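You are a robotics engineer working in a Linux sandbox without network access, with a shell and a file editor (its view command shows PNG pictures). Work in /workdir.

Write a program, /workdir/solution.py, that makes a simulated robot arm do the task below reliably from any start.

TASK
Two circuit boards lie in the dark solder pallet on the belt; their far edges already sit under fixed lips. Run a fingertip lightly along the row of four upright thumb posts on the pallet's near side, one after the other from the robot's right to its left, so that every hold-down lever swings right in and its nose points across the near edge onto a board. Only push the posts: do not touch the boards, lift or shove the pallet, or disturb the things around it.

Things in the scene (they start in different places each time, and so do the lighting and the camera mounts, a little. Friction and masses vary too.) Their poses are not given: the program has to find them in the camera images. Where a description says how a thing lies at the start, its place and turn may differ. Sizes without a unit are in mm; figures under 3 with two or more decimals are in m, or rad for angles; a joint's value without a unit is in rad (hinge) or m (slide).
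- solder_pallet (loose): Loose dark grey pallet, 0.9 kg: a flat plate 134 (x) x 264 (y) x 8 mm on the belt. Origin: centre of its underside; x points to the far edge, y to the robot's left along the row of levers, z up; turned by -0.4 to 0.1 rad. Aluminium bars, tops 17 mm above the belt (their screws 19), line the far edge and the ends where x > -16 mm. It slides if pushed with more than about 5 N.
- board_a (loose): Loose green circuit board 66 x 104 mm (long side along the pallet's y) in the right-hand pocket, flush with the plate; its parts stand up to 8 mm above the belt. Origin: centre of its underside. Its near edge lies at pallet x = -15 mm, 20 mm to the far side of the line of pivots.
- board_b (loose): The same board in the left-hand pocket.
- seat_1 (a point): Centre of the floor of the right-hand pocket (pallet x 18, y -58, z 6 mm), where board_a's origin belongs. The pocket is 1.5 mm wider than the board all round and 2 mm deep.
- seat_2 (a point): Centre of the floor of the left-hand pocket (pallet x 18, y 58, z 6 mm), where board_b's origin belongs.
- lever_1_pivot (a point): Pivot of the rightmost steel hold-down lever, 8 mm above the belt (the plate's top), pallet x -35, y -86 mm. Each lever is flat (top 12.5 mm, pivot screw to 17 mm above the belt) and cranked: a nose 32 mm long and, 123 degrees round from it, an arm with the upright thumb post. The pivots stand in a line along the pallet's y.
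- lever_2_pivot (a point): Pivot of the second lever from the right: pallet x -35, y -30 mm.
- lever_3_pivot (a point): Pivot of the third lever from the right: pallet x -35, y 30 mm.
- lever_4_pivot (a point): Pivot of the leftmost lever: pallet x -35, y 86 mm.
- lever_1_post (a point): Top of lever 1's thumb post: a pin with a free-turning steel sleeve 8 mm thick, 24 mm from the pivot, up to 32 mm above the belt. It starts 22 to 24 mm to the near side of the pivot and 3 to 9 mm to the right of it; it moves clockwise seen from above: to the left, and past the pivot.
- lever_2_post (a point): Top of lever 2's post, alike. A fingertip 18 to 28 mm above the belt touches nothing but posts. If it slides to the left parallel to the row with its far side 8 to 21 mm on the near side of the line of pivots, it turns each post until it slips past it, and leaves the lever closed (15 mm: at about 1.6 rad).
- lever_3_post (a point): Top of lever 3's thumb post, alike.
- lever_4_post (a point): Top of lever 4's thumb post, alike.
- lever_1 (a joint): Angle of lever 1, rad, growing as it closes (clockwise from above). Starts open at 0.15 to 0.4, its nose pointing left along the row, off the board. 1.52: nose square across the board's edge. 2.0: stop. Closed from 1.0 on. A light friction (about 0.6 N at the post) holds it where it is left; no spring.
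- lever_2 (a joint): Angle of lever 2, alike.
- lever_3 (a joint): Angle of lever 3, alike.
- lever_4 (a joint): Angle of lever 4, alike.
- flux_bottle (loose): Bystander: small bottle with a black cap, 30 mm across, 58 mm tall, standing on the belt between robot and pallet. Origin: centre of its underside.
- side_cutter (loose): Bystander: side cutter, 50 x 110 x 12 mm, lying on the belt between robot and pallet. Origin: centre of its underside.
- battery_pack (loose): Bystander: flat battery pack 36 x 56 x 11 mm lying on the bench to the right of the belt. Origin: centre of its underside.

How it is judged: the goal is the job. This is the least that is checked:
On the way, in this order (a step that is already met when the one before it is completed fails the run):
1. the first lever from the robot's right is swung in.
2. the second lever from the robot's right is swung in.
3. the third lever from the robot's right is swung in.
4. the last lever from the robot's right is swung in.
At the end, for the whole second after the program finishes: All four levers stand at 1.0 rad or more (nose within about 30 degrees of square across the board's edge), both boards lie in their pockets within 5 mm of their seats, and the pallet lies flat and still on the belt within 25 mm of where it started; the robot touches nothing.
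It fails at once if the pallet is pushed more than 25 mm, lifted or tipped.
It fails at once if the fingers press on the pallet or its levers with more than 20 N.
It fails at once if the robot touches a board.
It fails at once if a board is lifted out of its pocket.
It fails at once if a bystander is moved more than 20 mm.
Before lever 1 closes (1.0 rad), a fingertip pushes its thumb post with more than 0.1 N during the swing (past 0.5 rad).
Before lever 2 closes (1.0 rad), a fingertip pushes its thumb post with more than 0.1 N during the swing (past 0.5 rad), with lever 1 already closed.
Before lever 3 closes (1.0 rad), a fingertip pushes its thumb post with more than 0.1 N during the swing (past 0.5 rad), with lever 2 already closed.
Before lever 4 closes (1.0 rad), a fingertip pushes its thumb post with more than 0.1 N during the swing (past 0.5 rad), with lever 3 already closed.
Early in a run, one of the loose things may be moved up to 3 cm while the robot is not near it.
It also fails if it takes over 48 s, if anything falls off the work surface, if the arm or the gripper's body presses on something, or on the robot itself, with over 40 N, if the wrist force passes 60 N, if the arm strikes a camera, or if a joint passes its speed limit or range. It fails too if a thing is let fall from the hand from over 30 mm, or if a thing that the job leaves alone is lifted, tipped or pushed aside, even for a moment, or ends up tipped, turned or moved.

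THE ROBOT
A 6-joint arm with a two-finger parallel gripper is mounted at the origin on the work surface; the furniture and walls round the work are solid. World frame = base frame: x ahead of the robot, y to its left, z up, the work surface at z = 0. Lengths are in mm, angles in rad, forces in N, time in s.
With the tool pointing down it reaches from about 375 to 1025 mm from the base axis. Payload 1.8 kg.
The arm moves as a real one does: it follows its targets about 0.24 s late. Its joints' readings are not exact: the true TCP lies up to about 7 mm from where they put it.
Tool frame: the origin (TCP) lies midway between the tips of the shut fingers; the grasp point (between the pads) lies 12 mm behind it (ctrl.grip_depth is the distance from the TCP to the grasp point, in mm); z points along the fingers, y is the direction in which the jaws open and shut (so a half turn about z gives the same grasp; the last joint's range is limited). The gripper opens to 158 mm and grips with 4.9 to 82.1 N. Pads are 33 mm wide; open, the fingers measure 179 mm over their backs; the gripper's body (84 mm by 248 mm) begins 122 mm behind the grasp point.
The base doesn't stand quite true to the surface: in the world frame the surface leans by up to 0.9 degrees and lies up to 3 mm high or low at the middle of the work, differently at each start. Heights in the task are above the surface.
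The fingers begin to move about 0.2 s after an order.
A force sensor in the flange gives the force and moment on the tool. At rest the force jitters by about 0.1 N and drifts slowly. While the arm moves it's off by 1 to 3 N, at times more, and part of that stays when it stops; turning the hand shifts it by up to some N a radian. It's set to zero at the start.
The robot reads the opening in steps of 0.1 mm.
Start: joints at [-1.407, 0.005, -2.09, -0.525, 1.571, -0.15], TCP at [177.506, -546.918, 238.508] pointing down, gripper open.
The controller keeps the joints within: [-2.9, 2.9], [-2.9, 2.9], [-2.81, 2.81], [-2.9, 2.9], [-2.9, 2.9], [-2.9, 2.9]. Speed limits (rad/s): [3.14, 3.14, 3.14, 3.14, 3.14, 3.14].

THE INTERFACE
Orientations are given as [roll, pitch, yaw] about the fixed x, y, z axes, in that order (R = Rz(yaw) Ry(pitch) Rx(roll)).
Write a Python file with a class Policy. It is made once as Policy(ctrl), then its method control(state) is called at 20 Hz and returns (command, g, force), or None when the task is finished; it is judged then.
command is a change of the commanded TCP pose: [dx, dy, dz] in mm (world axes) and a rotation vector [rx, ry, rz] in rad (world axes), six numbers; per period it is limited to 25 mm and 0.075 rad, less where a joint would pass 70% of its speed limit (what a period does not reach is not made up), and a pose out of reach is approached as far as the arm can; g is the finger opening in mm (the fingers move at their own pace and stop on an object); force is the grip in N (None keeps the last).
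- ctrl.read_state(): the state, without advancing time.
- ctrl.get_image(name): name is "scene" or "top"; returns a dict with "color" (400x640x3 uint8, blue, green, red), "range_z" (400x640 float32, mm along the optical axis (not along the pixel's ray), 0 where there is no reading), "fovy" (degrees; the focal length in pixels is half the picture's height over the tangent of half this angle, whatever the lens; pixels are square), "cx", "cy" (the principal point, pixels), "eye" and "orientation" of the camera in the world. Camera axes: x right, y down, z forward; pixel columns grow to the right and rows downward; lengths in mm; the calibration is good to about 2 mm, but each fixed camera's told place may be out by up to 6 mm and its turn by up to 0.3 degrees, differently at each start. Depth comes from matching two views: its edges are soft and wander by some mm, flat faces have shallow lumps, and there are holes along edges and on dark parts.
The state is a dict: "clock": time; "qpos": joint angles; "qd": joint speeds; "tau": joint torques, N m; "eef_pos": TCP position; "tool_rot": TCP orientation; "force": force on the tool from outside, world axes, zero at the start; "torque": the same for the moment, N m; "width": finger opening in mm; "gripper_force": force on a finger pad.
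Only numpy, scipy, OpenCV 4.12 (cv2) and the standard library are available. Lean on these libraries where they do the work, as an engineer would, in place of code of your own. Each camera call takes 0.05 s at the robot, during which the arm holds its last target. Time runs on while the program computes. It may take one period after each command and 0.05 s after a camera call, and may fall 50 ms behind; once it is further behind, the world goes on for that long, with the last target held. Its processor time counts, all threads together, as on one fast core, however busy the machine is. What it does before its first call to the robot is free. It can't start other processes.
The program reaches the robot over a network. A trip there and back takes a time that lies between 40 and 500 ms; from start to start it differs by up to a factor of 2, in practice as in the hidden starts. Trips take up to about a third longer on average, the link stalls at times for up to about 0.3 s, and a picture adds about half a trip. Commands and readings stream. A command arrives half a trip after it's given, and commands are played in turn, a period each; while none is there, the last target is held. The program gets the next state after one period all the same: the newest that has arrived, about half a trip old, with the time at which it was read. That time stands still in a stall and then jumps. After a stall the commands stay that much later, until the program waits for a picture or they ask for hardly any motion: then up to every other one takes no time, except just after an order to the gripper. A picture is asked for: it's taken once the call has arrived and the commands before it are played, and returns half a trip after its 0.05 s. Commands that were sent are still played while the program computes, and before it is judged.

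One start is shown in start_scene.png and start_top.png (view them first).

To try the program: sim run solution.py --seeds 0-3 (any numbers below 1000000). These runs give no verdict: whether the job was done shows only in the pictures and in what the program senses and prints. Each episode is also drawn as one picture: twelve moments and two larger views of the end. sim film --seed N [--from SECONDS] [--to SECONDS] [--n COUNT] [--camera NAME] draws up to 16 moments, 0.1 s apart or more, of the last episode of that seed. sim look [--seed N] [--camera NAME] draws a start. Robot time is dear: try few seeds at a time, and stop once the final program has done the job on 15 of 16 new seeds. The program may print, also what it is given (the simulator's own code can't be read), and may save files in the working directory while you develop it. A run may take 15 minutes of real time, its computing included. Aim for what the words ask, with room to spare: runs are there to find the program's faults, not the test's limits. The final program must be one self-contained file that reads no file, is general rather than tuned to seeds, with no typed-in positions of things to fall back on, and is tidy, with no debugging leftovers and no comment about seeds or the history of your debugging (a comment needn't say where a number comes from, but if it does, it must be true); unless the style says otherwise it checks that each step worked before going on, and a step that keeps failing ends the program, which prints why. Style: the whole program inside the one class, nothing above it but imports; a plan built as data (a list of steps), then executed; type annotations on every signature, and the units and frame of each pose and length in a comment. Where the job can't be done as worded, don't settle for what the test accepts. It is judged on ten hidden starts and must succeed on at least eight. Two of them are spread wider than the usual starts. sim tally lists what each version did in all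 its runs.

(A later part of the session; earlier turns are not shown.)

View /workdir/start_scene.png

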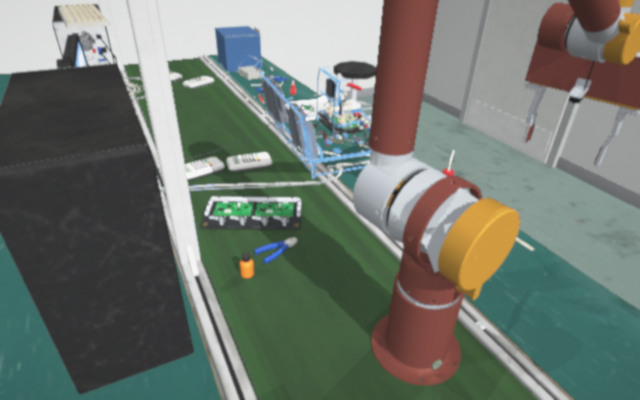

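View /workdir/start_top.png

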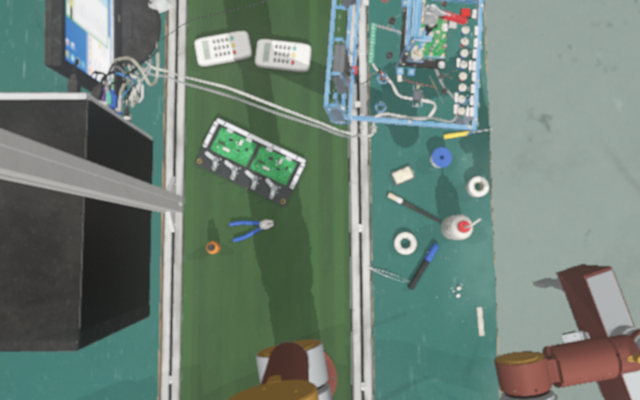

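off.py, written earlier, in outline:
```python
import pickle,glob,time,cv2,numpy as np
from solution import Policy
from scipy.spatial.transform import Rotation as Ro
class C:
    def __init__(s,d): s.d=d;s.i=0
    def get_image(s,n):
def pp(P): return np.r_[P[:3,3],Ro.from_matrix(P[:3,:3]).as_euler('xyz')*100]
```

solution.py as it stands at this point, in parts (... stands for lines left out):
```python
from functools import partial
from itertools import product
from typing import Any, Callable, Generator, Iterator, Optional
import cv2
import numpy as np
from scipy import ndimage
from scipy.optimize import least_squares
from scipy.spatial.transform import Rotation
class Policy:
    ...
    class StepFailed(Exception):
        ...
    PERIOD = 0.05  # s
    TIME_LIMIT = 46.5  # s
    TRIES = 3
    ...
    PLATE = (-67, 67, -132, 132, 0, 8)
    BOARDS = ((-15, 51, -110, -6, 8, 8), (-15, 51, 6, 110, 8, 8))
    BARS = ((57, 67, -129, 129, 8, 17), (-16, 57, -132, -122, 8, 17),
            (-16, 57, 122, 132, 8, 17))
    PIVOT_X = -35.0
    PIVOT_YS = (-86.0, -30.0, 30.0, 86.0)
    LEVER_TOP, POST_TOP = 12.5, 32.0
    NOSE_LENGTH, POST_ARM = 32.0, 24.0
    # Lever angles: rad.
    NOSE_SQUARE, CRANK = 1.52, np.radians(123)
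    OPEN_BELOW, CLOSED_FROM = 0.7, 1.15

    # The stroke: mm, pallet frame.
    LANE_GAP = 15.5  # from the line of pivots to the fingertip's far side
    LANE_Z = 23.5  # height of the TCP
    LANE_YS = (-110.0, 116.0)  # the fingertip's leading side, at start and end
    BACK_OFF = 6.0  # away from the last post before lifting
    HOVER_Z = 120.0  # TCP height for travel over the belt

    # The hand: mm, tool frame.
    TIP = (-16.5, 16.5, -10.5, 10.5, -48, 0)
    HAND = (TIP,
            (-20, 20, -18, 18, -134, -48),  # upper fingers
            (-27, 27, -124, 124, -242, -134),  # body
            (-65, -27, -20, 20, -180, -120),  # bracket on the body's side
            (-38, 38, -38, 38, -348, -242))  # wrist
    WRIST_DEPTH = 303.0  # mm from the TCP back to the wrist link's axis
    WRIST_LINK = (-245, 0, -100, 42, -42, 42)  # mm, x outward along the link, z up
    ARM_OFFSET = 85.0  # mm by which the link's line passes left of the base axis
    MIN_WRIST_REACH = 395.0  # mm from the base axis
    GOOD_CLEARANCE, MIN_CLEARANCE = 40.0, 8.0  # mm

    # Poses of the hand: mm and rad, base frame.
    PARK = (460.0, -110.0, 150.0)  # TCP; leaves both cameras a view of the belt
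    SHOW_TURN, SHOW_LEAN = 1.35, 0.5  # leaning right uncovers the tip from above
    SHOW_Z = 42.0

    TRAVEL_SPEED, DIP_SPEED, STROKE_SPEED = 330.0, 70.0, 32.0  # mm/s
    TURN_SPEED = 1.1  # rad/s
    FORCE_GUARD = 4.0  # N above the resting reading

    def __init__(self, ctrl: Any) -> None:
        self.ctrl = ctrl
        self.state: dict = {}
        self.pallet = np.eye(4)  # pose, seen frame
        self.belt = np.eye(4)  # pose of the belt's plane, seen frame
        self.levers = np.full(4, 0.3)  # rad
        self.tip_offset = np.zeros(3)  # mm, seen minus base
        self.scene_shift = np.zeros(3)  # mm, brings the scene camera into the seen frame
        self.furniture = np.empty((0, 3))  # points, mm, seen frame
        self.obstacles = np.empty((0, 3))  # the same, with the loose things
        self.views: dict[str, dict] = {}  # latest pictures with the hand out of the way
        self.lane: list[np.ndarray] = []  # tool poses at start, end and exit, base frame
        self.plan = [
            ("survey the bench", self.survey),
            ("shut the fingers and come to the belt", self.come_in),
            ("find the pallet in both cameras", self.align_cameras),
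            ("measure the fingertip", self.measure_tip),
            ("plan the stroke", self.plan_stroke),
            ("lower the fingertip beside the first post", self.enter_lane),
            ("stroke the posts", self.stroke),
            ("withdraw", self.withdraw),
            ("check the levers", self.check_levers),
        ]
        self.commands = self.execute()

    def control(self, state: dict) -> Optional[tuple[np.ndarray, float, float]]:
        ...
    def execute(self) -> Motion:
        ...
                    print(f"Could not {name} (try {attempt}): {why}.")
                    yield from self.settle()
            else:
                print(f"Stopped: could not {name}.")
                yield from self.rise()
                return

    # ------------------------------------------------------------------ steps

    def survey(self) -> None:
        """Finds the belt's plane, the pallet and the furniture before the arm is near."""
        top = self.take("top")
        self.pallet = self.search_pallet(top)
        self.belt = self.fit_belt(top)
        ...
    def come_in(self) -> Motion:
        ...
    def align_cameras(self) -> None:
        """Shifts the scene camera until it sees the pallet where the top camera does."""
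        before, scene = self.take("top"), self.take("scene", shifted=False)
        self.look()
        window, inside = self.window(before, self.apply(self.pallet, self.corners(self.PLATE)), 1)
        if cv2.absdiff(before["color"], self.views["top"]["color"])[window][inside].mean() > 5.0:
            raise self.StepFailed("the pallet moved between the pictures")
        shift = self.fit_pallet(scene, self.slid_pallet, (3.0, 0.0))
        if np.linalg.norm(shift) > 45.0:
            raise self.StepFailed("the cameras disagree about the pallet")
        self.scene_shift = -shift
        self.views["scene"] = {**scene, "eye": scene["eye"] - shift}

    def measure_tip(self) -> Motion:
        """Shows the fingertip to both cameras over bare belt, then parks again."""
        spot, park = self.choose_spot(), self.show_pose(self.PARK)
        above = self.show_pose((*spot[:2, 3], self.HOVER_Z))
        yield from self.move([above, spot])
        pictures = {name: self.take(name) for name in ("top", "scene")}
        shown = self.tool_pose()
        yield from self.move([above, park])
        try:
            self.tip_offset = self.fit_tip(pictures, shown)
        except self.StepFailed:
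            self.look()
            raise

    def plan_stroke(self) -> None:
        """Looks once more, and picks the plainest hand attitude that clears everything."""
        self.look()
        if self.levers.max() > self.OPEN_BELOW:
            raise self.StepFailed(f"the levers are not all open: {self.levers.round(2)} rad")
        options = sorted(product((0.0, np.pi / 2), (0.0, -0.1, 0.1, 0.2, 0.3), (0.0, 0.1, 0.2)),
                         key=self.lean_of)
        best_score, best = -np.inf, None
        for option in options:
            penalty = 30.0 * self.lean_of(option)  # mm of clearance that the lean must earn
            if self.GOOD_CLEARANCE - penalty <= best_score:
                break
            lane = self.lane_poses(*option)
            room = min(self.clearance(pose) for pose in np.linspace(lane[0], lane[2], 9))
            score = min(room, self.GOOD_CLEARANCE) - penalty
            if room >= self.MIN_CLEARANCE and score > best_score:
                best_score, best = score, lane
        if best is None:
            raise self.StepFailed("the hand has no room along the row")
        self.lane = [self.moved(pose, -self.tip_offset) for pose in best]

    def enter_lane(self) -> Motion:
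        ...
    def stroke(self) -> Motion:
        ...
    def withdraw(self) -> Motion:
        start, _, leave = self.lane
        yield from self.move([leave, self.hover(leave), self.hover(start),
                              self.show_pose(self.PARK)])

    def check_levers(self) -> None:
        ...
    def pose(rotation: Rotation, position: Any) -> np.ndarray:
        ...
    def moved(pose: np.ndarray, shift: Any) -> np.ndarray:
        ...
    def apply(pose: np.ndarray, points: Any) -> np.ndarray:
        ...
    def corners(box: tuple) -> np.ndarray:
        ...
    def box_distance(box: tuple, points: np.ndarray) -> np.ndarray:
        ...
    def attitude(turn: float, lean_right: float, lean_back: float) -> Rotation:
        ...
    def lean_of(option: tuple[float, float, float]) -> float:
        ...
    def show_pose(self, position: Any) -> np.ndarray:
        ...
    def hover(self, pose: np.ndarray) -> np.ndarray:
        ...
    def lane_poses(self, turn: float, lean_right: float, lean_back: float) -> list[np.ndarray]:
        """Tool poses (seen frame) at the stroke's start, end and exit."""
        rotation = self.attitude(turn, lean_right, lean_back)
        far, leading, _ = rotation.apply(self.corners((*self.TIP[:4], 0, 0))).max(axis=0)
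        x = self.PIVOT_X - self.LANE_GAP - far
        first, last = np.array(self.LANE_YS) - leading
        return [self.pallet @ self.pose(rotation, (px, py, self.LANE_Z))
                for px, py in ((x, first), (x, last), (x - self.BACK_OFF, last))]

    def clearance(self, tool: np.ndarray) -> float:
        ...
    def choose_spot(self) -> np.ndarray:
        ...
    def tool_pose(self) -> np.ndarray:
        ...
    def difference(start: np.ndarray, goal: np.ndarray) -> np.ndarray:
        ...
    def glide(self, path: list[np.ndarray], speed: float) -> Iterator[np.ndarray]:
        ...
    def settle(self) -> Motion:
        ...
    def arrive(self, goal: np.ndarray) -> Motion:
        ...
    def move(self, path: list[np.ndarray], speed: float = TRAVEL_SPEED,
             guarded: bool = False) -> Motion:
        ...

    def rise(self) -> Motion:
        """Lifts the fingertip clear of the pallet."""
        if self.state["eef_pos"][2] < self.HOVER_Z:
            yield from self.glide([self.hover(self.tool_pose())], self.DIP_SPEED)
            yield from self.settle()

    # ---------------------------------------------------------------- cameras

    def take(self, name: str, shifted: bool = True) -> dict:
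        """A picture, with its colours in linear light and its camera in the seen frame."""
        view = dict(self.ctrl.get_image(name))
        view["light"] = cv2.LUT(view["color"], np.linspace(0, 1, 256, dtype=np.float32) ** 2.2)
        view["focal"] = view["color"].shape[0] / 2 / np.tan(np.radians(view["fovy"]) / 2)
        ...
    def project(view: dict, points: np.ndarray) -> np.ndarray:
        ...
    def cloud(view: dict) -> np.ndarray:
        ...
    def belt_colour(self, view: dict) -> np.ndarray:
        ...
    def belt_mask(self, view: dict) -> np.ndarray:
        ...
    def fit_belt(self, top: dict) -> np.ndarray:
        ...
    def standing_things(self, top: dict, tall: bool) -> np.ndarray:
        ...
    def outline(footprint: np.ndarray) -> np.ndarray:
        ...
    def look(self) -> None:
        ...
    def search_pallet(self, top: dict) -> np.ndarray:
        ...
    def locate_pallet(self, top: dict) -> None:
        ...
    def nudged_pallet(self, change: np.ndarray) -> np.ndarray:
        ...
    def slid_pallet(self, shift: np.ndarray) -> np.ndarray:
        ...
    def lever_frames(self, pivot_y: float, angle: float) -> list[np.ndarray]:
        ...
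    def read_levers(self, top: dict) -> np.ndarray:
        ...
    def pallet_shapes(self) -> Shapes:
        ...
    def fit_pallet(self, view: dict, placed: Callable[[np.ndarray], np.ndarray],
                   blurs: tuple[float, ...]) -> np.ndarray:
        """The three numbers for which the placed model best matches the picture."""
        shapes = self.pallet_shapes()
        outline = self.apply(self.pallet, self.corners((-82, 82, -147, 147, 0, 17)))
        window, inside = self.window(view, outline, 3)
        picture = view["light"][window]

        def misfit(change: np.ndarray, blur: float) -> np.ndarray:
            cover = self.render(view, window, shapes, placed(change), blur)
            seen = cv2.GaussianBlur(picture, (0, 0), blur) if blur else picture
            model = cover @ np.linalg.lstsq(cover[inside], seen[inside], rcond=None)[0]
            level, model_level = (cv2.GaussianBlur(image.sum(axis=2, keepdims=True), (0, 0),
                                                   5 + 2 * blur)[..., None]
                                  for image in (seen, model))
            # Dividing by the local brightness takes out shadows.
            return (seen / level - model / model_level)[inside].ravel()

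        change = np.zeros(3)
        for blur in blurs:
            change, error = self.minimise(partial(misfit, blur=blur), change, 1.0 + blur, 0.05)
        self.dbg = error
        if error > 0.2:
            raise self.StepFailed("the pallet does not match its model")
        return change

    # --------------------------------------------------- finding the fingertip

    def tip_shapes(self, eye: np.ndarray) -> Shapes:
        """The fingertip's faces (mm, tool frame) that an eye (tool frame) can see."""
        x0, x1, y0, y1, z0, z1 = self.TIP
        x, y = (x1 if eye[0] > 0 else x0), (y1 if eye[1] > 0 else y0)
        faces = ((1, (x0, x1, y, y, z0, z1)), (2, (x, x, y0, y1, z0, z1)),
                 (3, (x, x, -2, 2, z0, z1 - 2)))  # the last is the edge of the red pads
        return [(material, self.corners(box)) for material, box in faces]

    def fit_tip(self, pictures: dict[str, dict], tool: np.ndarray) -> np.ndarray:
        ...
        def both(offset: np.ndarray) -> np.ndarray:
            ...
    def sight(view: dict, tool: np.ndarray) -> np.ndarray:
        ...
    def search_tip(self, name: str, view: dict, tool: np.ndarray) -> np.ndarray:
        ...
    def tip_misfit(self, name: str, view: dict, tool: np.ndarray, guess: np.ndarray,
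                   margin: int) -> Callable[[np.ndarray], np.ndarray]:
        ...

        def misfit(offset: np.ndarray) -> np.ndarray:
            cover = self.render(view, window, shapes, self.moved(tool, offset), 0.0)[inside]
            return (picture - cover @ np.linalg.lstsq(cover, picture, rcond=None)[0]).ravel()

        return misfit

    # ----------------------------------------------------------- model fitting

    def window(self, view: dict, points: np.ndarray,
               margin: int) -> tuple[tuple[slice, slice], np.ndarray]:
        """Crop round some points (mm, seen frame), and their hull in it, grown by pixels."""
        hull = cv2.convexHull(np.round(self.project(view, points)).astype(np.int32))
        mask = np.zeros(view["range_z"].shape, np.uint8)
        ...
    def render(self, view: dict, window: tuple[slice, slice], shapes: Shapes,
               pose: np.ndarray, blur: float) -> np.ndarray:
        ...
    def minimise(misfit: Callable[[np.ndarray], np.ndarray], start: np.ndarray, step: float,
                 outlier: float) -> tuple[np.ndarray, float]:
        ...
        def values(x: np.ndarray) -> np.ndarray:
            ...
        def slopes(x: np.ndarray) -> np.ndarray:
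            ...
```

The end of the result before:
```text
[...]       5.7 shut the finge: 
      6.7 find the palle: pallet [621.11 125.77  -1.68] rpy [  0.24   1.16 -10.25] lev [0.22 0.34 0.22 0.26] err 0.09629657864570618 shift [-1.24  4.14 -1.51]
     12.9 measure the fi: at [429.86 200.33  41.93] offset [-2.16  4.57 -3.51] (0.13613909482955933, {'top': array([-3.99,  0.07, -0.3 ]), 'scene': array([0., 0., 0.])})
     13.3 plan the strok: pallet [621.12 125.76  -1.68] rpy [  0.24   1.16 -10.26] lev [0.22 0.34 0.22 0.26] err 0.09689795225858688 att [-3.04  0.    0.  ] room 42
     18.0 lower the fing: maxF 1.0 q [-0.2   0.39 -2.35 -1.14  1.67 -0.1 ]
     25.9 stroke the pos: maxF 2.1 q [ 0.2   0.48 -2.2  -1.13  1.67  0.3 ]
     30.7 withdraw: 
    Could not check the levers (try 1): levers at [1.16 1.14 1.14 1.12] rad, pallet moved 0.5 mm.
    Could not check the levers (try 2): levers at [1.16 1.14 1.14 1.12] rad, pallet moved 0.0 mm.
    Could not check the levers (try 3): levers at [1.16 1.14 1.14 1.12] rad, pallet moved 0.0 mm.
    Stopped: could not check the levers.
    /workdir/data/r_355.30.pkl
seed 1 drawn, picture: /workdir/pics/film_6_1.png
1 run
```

```bash
cd /workdir; cat > tipv.py <<'E'
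import sys
from off import *
rows=[]
for fn in sys.argv[1:]:
    r=pickle.load(open(fn,'rb'));p=Policy(None)
    pics,tool,p.views,p.pallet,p.belt=r['tip'][-1]
    t=time.process_time()
    try: off=p.fit_tip(pics,tool)
    except Exception as e: print(e);off=r['off']
    print(fn,off,r['off'],getattr(p,'dbg',None),time.process_time()-t)
    row=[]
    for n,v in pics.items():
        sh=p.tip_shapes(p.apply(np.linalg.inv(tool),v['eye']))
        row.append(overlay(p,v,sh,p.moved(tool,off),tool[:3,3],25,20,12))
    v=r['pics'][-1][2]
    row.append(overlay(p,v,[],r['pallet'],r['pallet'][:3,3],60,48,5))
    rows.append(np.hstack(row))
cv2.imwrite('a.png',np.vstack(rows))
E
python3 tipv.py data/r_355.30.pkl
```

View /workdir/a.png

View /workdir/pics/film_6_1.png

```text
data/r_355.30.pkl [-2.16  4.57 -3.51] [-2.16  4.57 -3.51] (0.13613909482955933, {'top': array([-3.99,  0.07, -0.3 ]), 'scene': array([0., 0., 0.])}) 0.38882689700000017
```

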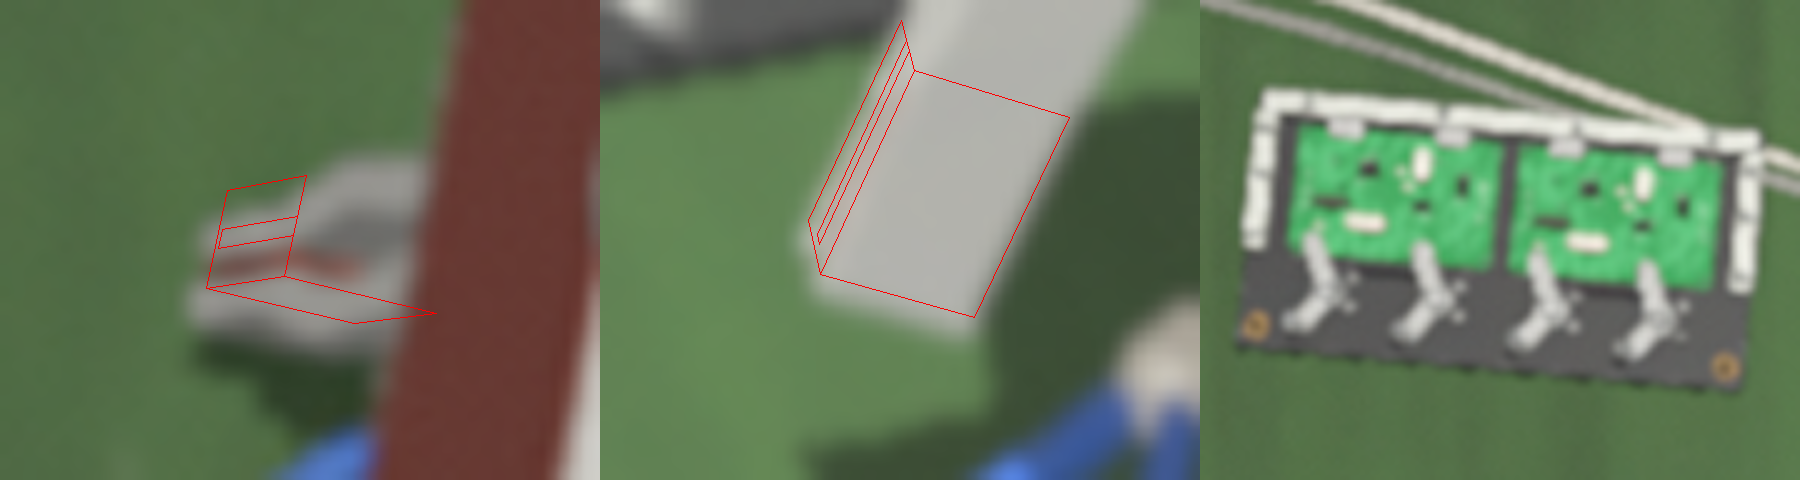

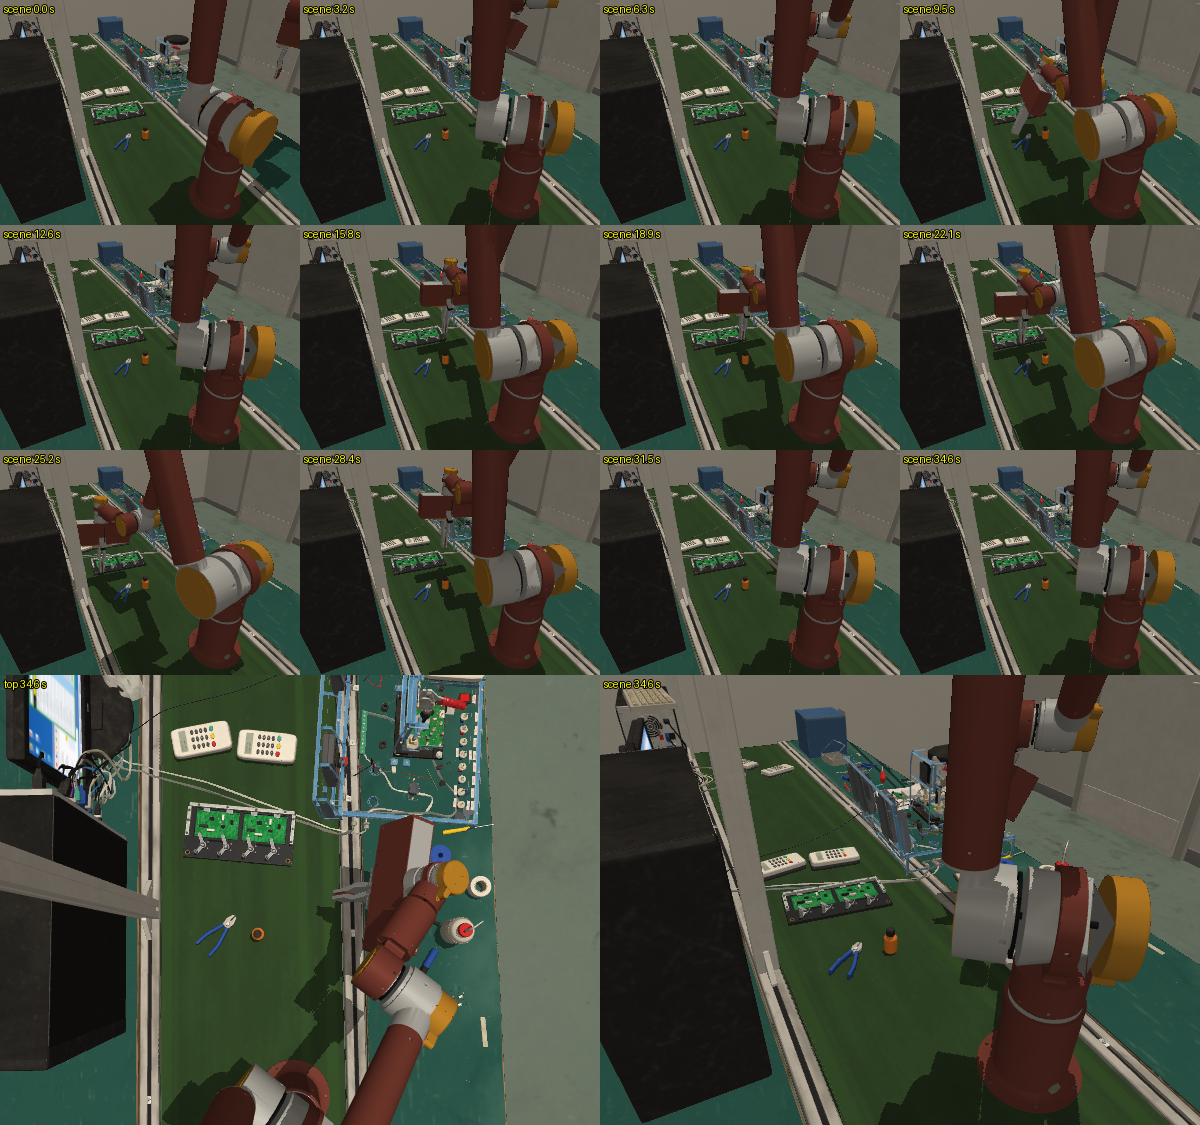

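```bash
cd /workdir; python3 - <<'E'
s=open('solution.py').read()
a=s.index('    def tip_shapes(');b=s.index('    # ----------------------------------------------------------- model fitting')
s=s[:a]+'''    def hand_shapes(self, eye: np.ndarray) -> Shapes:
        """The look of the shut hand (mm, tool frame) to an eye (mm, tool frame)."""
        x, side = self.TIP[1] * np.sign(eye[0]), np.sign(eye[1])
        spans = list(zip(self.FINGER_PROFILE, self.FINGER_PROFILE[1:]))
        signs = (-1, 1)
        backs = [(1, [(s * x, side * outer, z) for z, outer, _ in span for s in signs])
                 for span in spans]
        flanks = [(2, [(x, s * outer, z) for z, outer, _ in span for s in signs]) for span in spans]
        pads = [(3, [(x, s * inner, z) for z, _, inner in spans[0] for s in signs])]
        gaps = [(4, [(x, s * inner, z) for z, _, inner in span for s in signs])
                for span in spans[1:]]
        body = [(5, self.corners(self.BODY))]
        return [(material, np.array(points))
                for material, points in backs + flanks + pads + gaps + body]

    def fit_tip(self, pictures: dict[str, dict], tool: np.ndarray) -> np.ndarray:
        """Offset (mm, seen minus base) of the fingertip shown at this pose (base frame)."""
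        # Each camera fixes the offset across its line of sight only.
        across, rough = [], []
        for name, view in pictures.items():
            sight = tool[:3, 3] - view["eye"]
            across.append(np.eye(3) - np.outer(sight, sight) / (sight @ sight))
            rough.append(across[-1] @ self.search_tip(view, self.views[name], tool))
        guess = np.linalg.solve(sum(across), sum(rough))
        misfits = [self.tip_misfit(view, self.views[name], self.moved(tool, guess))
                   for name, view in pictures.items()]

        def both(shift: np.ndarray) -> np.ndarray:
            return np.concatenate([misfit(shift) for misfit in misfits])

        shift, error = self.minimise(both, np.zeros(3), 0.7, 0.05)
        self.dbg = error, shift
        if error > self.TIP_MISFIT or np.linalg.norm(shift) > 7.0:
            raise self.StepFailed("the fingertip does not match its model")
        return guess + shift

    def search_tip(self, view: dict, empty: dict, tool: np.ndarray) -> np.ndarray:
        """Rough offset (mm, seen minus base) at which the hand's outline hides the belt."""
        reach = 10  # pixels
        shapes = self.hand_shapes(self.apply(np.linalg.inv(tool), view["eye"]))
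        window, inside = self.window(view, self.apply(tool, self.corners(self.TIP)), 5)
        outline = (0.7 - self.render(view, window, shapes, tool, 0.0)[..., 0]) * inside
        hidden = np.where(self.belt_mask(view), -1, 1) * self.belt_mask(empty)
        wide = tuple(slice(span.start - reach, span.stop + reach) for span in window)
        scores = cv2.matchTemplate(hidden[wide].astype(np.float32), outline.astype(np.float32),
                                   cv2.TM_CCORR)
        pixels = np.array(cv2.minMaxLoc(scores)[3]) - reach
        depth = (tool[:3, 3] - view["eye"]) @ view["axes"][:, 2]
        return view["axes"][:, :2] @ pixels * depth / view["focal"]

    def tip_misfit(self, view: dict, empty: dict,
                   tool: np.ndarray) -> Callable[[np.ndarray], np.ndarray]:
        """Picture minus model round the tip, as a function of a shift (mm, seen frame)."""
        shapes = self.hand_shapes(self.apply(np.linalg.inv(tool), view["eye"]))
        end = self.apply(tool, self.corners((*self.TIP[:4], -20, 0)))
        window, _ = self.window(view, end, 7)
        near, inside = self.window(view, end, 4)
        usable = np.zeros(view["range_z"].shape, bool)
        usable[near] = inside & self.belt_mask(empty)[near]
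        usable = usable[window]
        if usable.sum() < 0.5 * inside.sum():
            raise self.StepFailed("the fingertip is not seen against bare belt")
        # Without the belt's own colour, its texture and shadows vanish.
        belt, picture = self.belt_colour(empty), view["light"][window][usable]
        picture = picture - np.outer(picture @ belt, belt)
        picture = picture / np.percentile(np.linalg.norm(picture, axis=1), 90)

        def misfit(shift: np.ndarray) -> np.ndarray:
            cover = self.render(view, window, shapes, self.moved(tool, shift), 0.0)[usable]
            return (picture - cover @ np.linalg.lstsq(cover, picture, rcond=None)[0]).ravel()

        return misfit

'''+s[b:]
s=s.replace('''    HAND = (TIP,
''','''    BODY = (-27, 27, -124, 124, -242, -140)
    # Shut fingers from the side: z, half the width over their backs, half that between them.
    FINGER_PROFILE = ((0, 10.5, 2), (-48, 10.5, 2), (-80, 17.5, 7), (-140, 15, 5))
    HAND = (TIP, BODY,
''').replace('''            (-20, 20, -18, 18, -134, -48),  # upper fingers
            (-27, 27, -124, 124, -242, -134),  # body
''','''            (-20, 20, -18, 18, -140, -48),  # upper fingers
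''').replace('''    FORCE_GUARD = 4.0  # N above the resting reading
''','''    FORCE_GUARD = 4.0  # N above the resting reading
    PALLET_MISFIT, TIP_MISFIT = 0.2, 0.3  # largest rms misfit of a model, in relative light
''').replace('if error > 0.2:','if error > self.PALLET_MISFIT:')
open('solution.py','w').write(s)
E
sed -i 's/tip_shapes/hand_shapes/' tipv.py; python3 tipv.py data/r_355.30.pkl
```

View /workdir/a.png

```text
data/r_355.30.pkl [-8.69  7.65 -2.1 ] [-2.16  4.57 -3.51] (0.05477955564856529, array([-1.5 , -0.41,  2.32])) 0.2956481270000002
```

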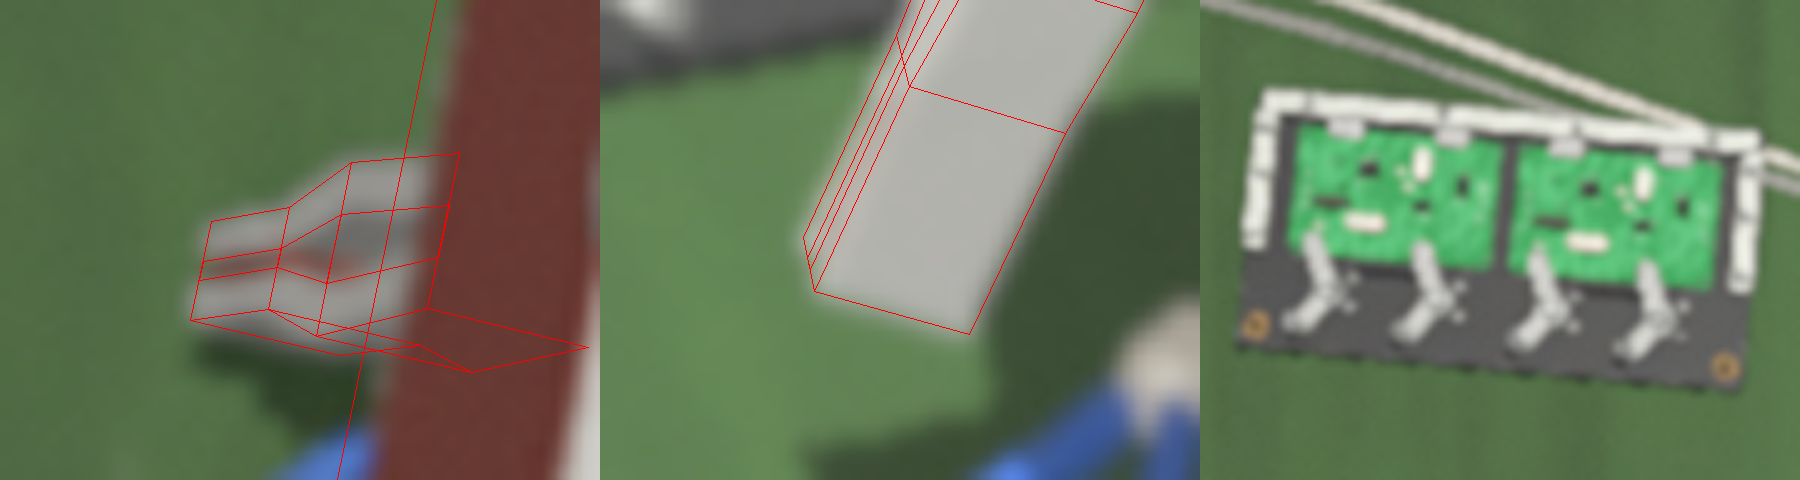

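```bash
cd /workdir; python3 - <<'E'
s=open('solution.py').read()
def rep(a,b):
    global s
    assert s.count(a)==1,(a,s.count(a)); s=s.replace(a,b)
a=s.index('        self.plan = [');b=s.index('    # ------------------------------------------------------------------ steps')
s=s[:a]+'''        self.lane_gap = self.LANE_GAP  # mm, pallet frame
        # Each step: what it is to do, its action, and the action to go back to if it fails.
        self.plan = [
            ("survey the bench", self.survey, self.survey),
            ("shut the fingers and come to the belt", self.come_in, self.come_in),
            ("find the pallet in both cameras", self.align_cameras, self.align_cameras),
            ("measure the fingertip", self.measure_tip, self.align_cameras),
            ("plan the stroke", self.plan_stroke, self.plan_stroke),
            ("lower the fingertip beside the first post", self.enter_lane, self.plan_stroke),
            ("stroke the posts", self.stroke, self.plan_stroke),
            ("withdraw", self.withdraw, self.withdraw),
            ("see the levers closed", self.check_levers, self.plan_stroke),
        ]
        self.commands = self.execute()

    def control(self, state: dict) -> Optional[tuple[np.ndarray, float, float]]:
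        self.state = state
        if state["clock"] > self.TIME_LIMIT:
            print("Stopped: out of time.")
            return None
        command = next(self.commands, None)
        return None if command is None else (command, 0.0, self.GRIP_FORCE)

    def execute(self) -> Motion:
        """Runs the plan; an action either returns at once or yields commands."""
        actions = [action for _, action, _ in self.plan]
        failures, index = [0] * len(self.plan), 0
        while index < len(self.plan):
            name, action, fall_back = self.plan[index]
            try:
                yield from action() or ()
                index += 1
            except self.StepFailed as why:
                failures[index] += 1
                print(f"Could not {name}: {why}.")
                yield from self.settle()
                if self.state["eef_pos"][2] < self.PARK[2] - 10.0:
                    yield from self.glide(self.way_out(), self.TRAVEL_SPEED)
                    yield from self.settle()
                if failures[index] == self.TRIES:
                    print(f"Stopped: failed {self.TRIES} times to {name}.")
                    return
                index = actions.index(fall_back)

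'''+s[b:]
rep('''        try:
            self.tip_offset = self.fit_tip(pictures, shown)
        except self.StepFailed:
            self.look()
            raise
''','''        self.tip_offset = self.fit_tip(pictures, shown)
''')
rep('''        self.look()
        if self.levers.max() > self.OPEN_BELOW:
            raise self.StepFailed(f"the levers are not all open: {self.levers.round(2)} rad")
''','''        if self.state["clock"] + self.STROKE_TIME > self.TIME_LIMIT:
            raise self.StepFailed("too little time is left")
        self.look()
        if self.levers[1] > self.OPEN_BELOW or self.levers[0] > self.NOSE_SQUARE:
            # An earlier stroke has left the levers at angles that tell where it really ran.
            swing = self.levers.max() - self.NOSE_SQUARE + np.pi - self.CRANK
            true_gap = self.POST_RADIUS + self.POST_ARM * np.cos(swing)
            self.lane_gap += np.clip(self.LANE_GAP - true_gap, -8.0, 8.0)
''')
rep('''            room = min(self.clearance(pose) for pose in np.linspace(lane[0], lane[2], 9))
''','''            room = min(self.clearance(pose) for pose in np.linspace(*lane, 9))
''')
rep('''        start, _, leave = self.lane
        yield from self.move([leave, self.hover(leave), self.hover(start),
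                              self.show_pose(self.PARK)])
''','''        yield from self.move(self.way_out())
''')
rep('''        return [self.pallet @ self.pose(rotation, (px, py, self.LANE_Z))
                for px, py in ((x, first), (x, last), (x - self.BACK_OFF, last))]
''','''        return [self.pallet @ self.pose(rotation, (x, y, self.LANE_Z)) for y in (first, last)]

    def way_out(self) -> list[np.ndarray]:
        """Path (base frame) off the posts, up, back along the row, and to the parking place."""
        clear = self.moved(self.tool_pose(), -self.BACK_OFF * self.pallet[:3, 0])
        return [clear, *map(self.hover, [clear, *self.lane[:1]]), self.show_pose(self.PARK)]
''')
rep("start, end and exit.","start and end.")
rep("tool poses at start, end and exit, base","tool poses at the stroke's ends, base")
rep("x = self.PIVOT_X - self.LANE_GAP - far","x = self.PIVOT_X - self.lane_gap - far")
a=s.index('    def rise(');b=s.index('    # ---------------------------------------------------------------- cameras')
s=s[:a]+s[b:]
rep("NOSE_LENGTH, POST_ARM = 32.0, 24.0","NOSE_LENGTH, POST_ARM, POST_RADIUS = 32.0, 24.0, 4.0")
rep("0.7, 1.15","0.7, 1.25")
rep("330.0, 70.0, 32.0","350.0, 70.0, 38.0")
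rep("TURN_SPEED = 1.1","TURN_SPEED = 1.35")
rep("    TRIES = 3\n","    STROKE_TIME = 14.0  # s for one stroke, from the parking place and back\n    TRIES = 3\n")
rep("    FORCE_GUARD =","    GRIP_FORCE = 20.0  # N, holds the fingers shut\n    FORCE_GUARD =")
rep('''        usable = usable[window]
''','''        usable = usable[window] & (self.render(view, window, shapes, tool, 0.0)[..., 5] < 0.1)
''')
rep("if usable.sum() < 0.5 * inside.sum():","if usable.sum() < 0.4 * inside.sum():")
open('solution.py','w').write(s)
w=open('wrap.txt').read()
w=w.replace("if TOUCH: s.plan=s.plan[:5]+[('touch',s.touch)]; s.TIME_LIMIT=47.5","if TOUCH: s.plan=s.plan+[('touch',s.touch,s.touch)]")
w=w.replace("s.plan=[(n,s.wrapped(n,f)) for n,f in s.plan]","W={f:s.wrapped(n,f) for n,f,_ in s.plan}; s.plan=[(n,W[f],W[b]) for n,f,b in s.plan]")
w=w.replace("L[0],L[2],9","L[0],L[1],9").replace("'plan','check'","'plan'")
open('wrap.txt','w').write(w)
E
python3 tipv.py data/r_355.30.pkl; cat solution.py wrap.txt | sed 's/^TOUCH=False/TOUCH=True/' > dev.py; sim run dev.py --seeds 20-23
```

```text
data/r_355.30.pkl [-8.92  8.03 -1.6 ] [-2.16  4.57 -3.51] (0.034363891929388046, array([-1.72, -0.03,  2.82])) 0.205581421
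seed 20: ran (36.03 s, 0.96 s of it while the program computed)
  peaks (forces smoothed over 0.04 s; joint_speed as a share of its limit): {'wrist_N': 11.88, 'joint_speed': 0.42}
  printed:
      0.4 survey the ben: pallet [550.07 103.9   -0.53] rpy [-1.33 -0.8  10.01] lev [0.3 0.3 0.3 0.3] err None
      5.3 shut the finge: 
      6.2 find the palle: pallet [550.87 102.97  -0.52] rpy [-1.34 -0.8  10.39] lev [0.2  0.16 0.14 0.32] err 0.11970072984695435 shift [ 3.8  -1.88 -7.76]
     11.2 measure the fi: at [419.97  -0.07  41.94] offset [-5.73 -1.72 -2.75] (0.05434335023164749, array([-1.22,  2.62,  2.08]))
     11.6 plan the strok: pallet [550.86 102.97  -0.52] rpy [-1.34 -0.8  10.4 ] lev [0.2  0.16 0.14 0.32] err 0.10042822360992432 att [3.04 0.   1.57] room 40
     15.3 lower the fing: maxF 0.9 q [-0.24  0.39 -2.52 -1.45  1.59 -1.91]
     22.1 stroke the pos: maxF 1.9 q [ 0.24  0.42 -2.48 -1.43  1.54 -1.44]
     25.9 withdraw: 
    Done: levers at [1.56 1.56 1.52 1.5 ] rad, pallet moved 0.3 mm.
     26.3 see the levers: 
    skip 19.76398786405457
    TOUCH y 90 belt minus predicted 0.45 44
     34.6 touch: 
    /workdir/data/r_332.83.pkl
seed 21: ran (29.23 s, 0.96 s of it while the program computed)
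  peaks (forces smoothed over 0.04 s; joint_speed as a share of its limit): {'wrist_N': 3.14, 'joint_speed': 0.35}
  printed:
      0.4 survey the ben: pallet [618.95  76.96   5.95] rpy [ -0.62   0.41 -30.  ] lev [0.3 0.3 0.3 0.3] err None
      5.5 shut the finge: 
      6.4 find the palle: pallet [618.76  77.57   5.95] rpy [ -0.63   0.4  -32.34] lev [0.38 0.18 0.34 0.3 ] err 0.09380047768354416 shift [11.33  2.17 -6.98]
    Could not measure the fingertip: the fingertip does not match its model.
     14.0 find the palle: pallet [618.76  77.57   5.95] rpy [ -0.63   0.4  -32.34] lev [0.38 0.18 0.34 0.3 ] err 0.09384133666753769 shift [12.09  1.85 -7.49]
    Could not measure the fingertip: the fingertip does not match its model.
     21.3 find the palle: pallet [618.75  77.57   5.95] rpy [ -0.63   0.4  -32.36] lev [0.38 0.18 0.34 0.3 ] err 0.09369880706071854 shift [10.52  2.42 -6.44]
    Could not measure the fingertip: the fingertip does not match its model.
    Stopped: failed 3 times to measure the fingertip.
    /workdir/data/r_356.24.pkl
seed 22: ran (35.73 s, 0.92 s of it while the program computed)
  peaks (forces smoothed over 0.04 s; joint_speed as a share of its limit): {'wrist_N': 11.5, 'joint_speed': 0.35}
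  printed:
      0.4 survey the ben: pallet [525.97 125.01   2.74] rpy [ 0.3  0.3 45. ] lev [0.3 0.3 0.3 0.3] err None
      5.2 shut the finge: 
      6.1 find the palle: pallet [527.1  126.21   2.74] rpy [ 0.3   0.3  44.88] lev [0.28 0.24 0.22 0.36] err 0.08868773281574249 shift [-0.23 -1.62 13.12]
     11.1 measure the fi: at [419.98   9.93  41.96] offset [-5.59  0.19  1.79] (0.03532581403851509, array([ 0.22, -1.14,  0.83]))
     11.4 plan the strok: pallet [527.09 126.19   2.74] rpy [ 0.3  0.3 44.9] lev [0.28 0.24 0.22 0.36] err 0.07008384168148041 att [3.14 0.   1.57] room 53
     15.3 lower the fing: maxF 1.0 q [-0.19  0.38 -2.37 -1.18  1.57 -2.21]
     22.2 stroke the pos: maxF 1.8 q [ 0.23  0.31 -2.52 -1.26  1.57 -1.79]
     26.0 withdraw: 
    Done: levers at [1.54 1.52 1.52 1.5 ] rad, pallet moved 0.3 mm.
     26.4 see the levers: 
    TOUCH y -90 belt minus predicted 0.18 46
    skip 18.410937845783167
     34.3 touch: 
    /workdir/data/r_349.50.pkl
seed 23: ran (15.58 s, 1.25 s of it while the program computed)
  peaks (forces smoothed over 0.04 s; joint_speed as a share of its limit): {'wrist_N': 3.13, 'joint_speed': 0.35}
  printed:
      0.4 survey the ben: pallet [529.04 118.95   2.82] rpy [ -0.29  -0.77 -60.  ] lev [0.3 0.3 0.3 0.3] err None
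      5.4 shut the finge: 
      6.3 find the palle: pallet [530.12 118.81   2.82] rpy [ -0.3   -0.76 -58.56] lev [0.16 0.28 0.22 0.26] err 0.0979306772351265 shift [ 4.06 -2.88 -0.18]
     11.4 measure the fi: at [420.02   0.22  41.95] offset [-2.94 -0.48 -2.56] (0.03077218309044838, array([-0.97, -0.81,  2.38]))
    Could not plan the stroke: the hand has no room along the row.
    Could not plan the stroke: the hand has no room along the row.
    Could not plan the stroke: the hand has no room along the row.
    Stopped: failed 3 times to plan the stroke.
    /workdir/data/r_314.70.pkl
seed 20 drawn, picture: /workdir/pics/film_10_20.png
seed 21 drawn, picture: /workdir/pics/film_10_21.png
seed 22 drawn, picture: /workdir/pics/film_10_22.png
seed 23 drawn, picture: /workdir/pics/film_10_23.png
4 run
```

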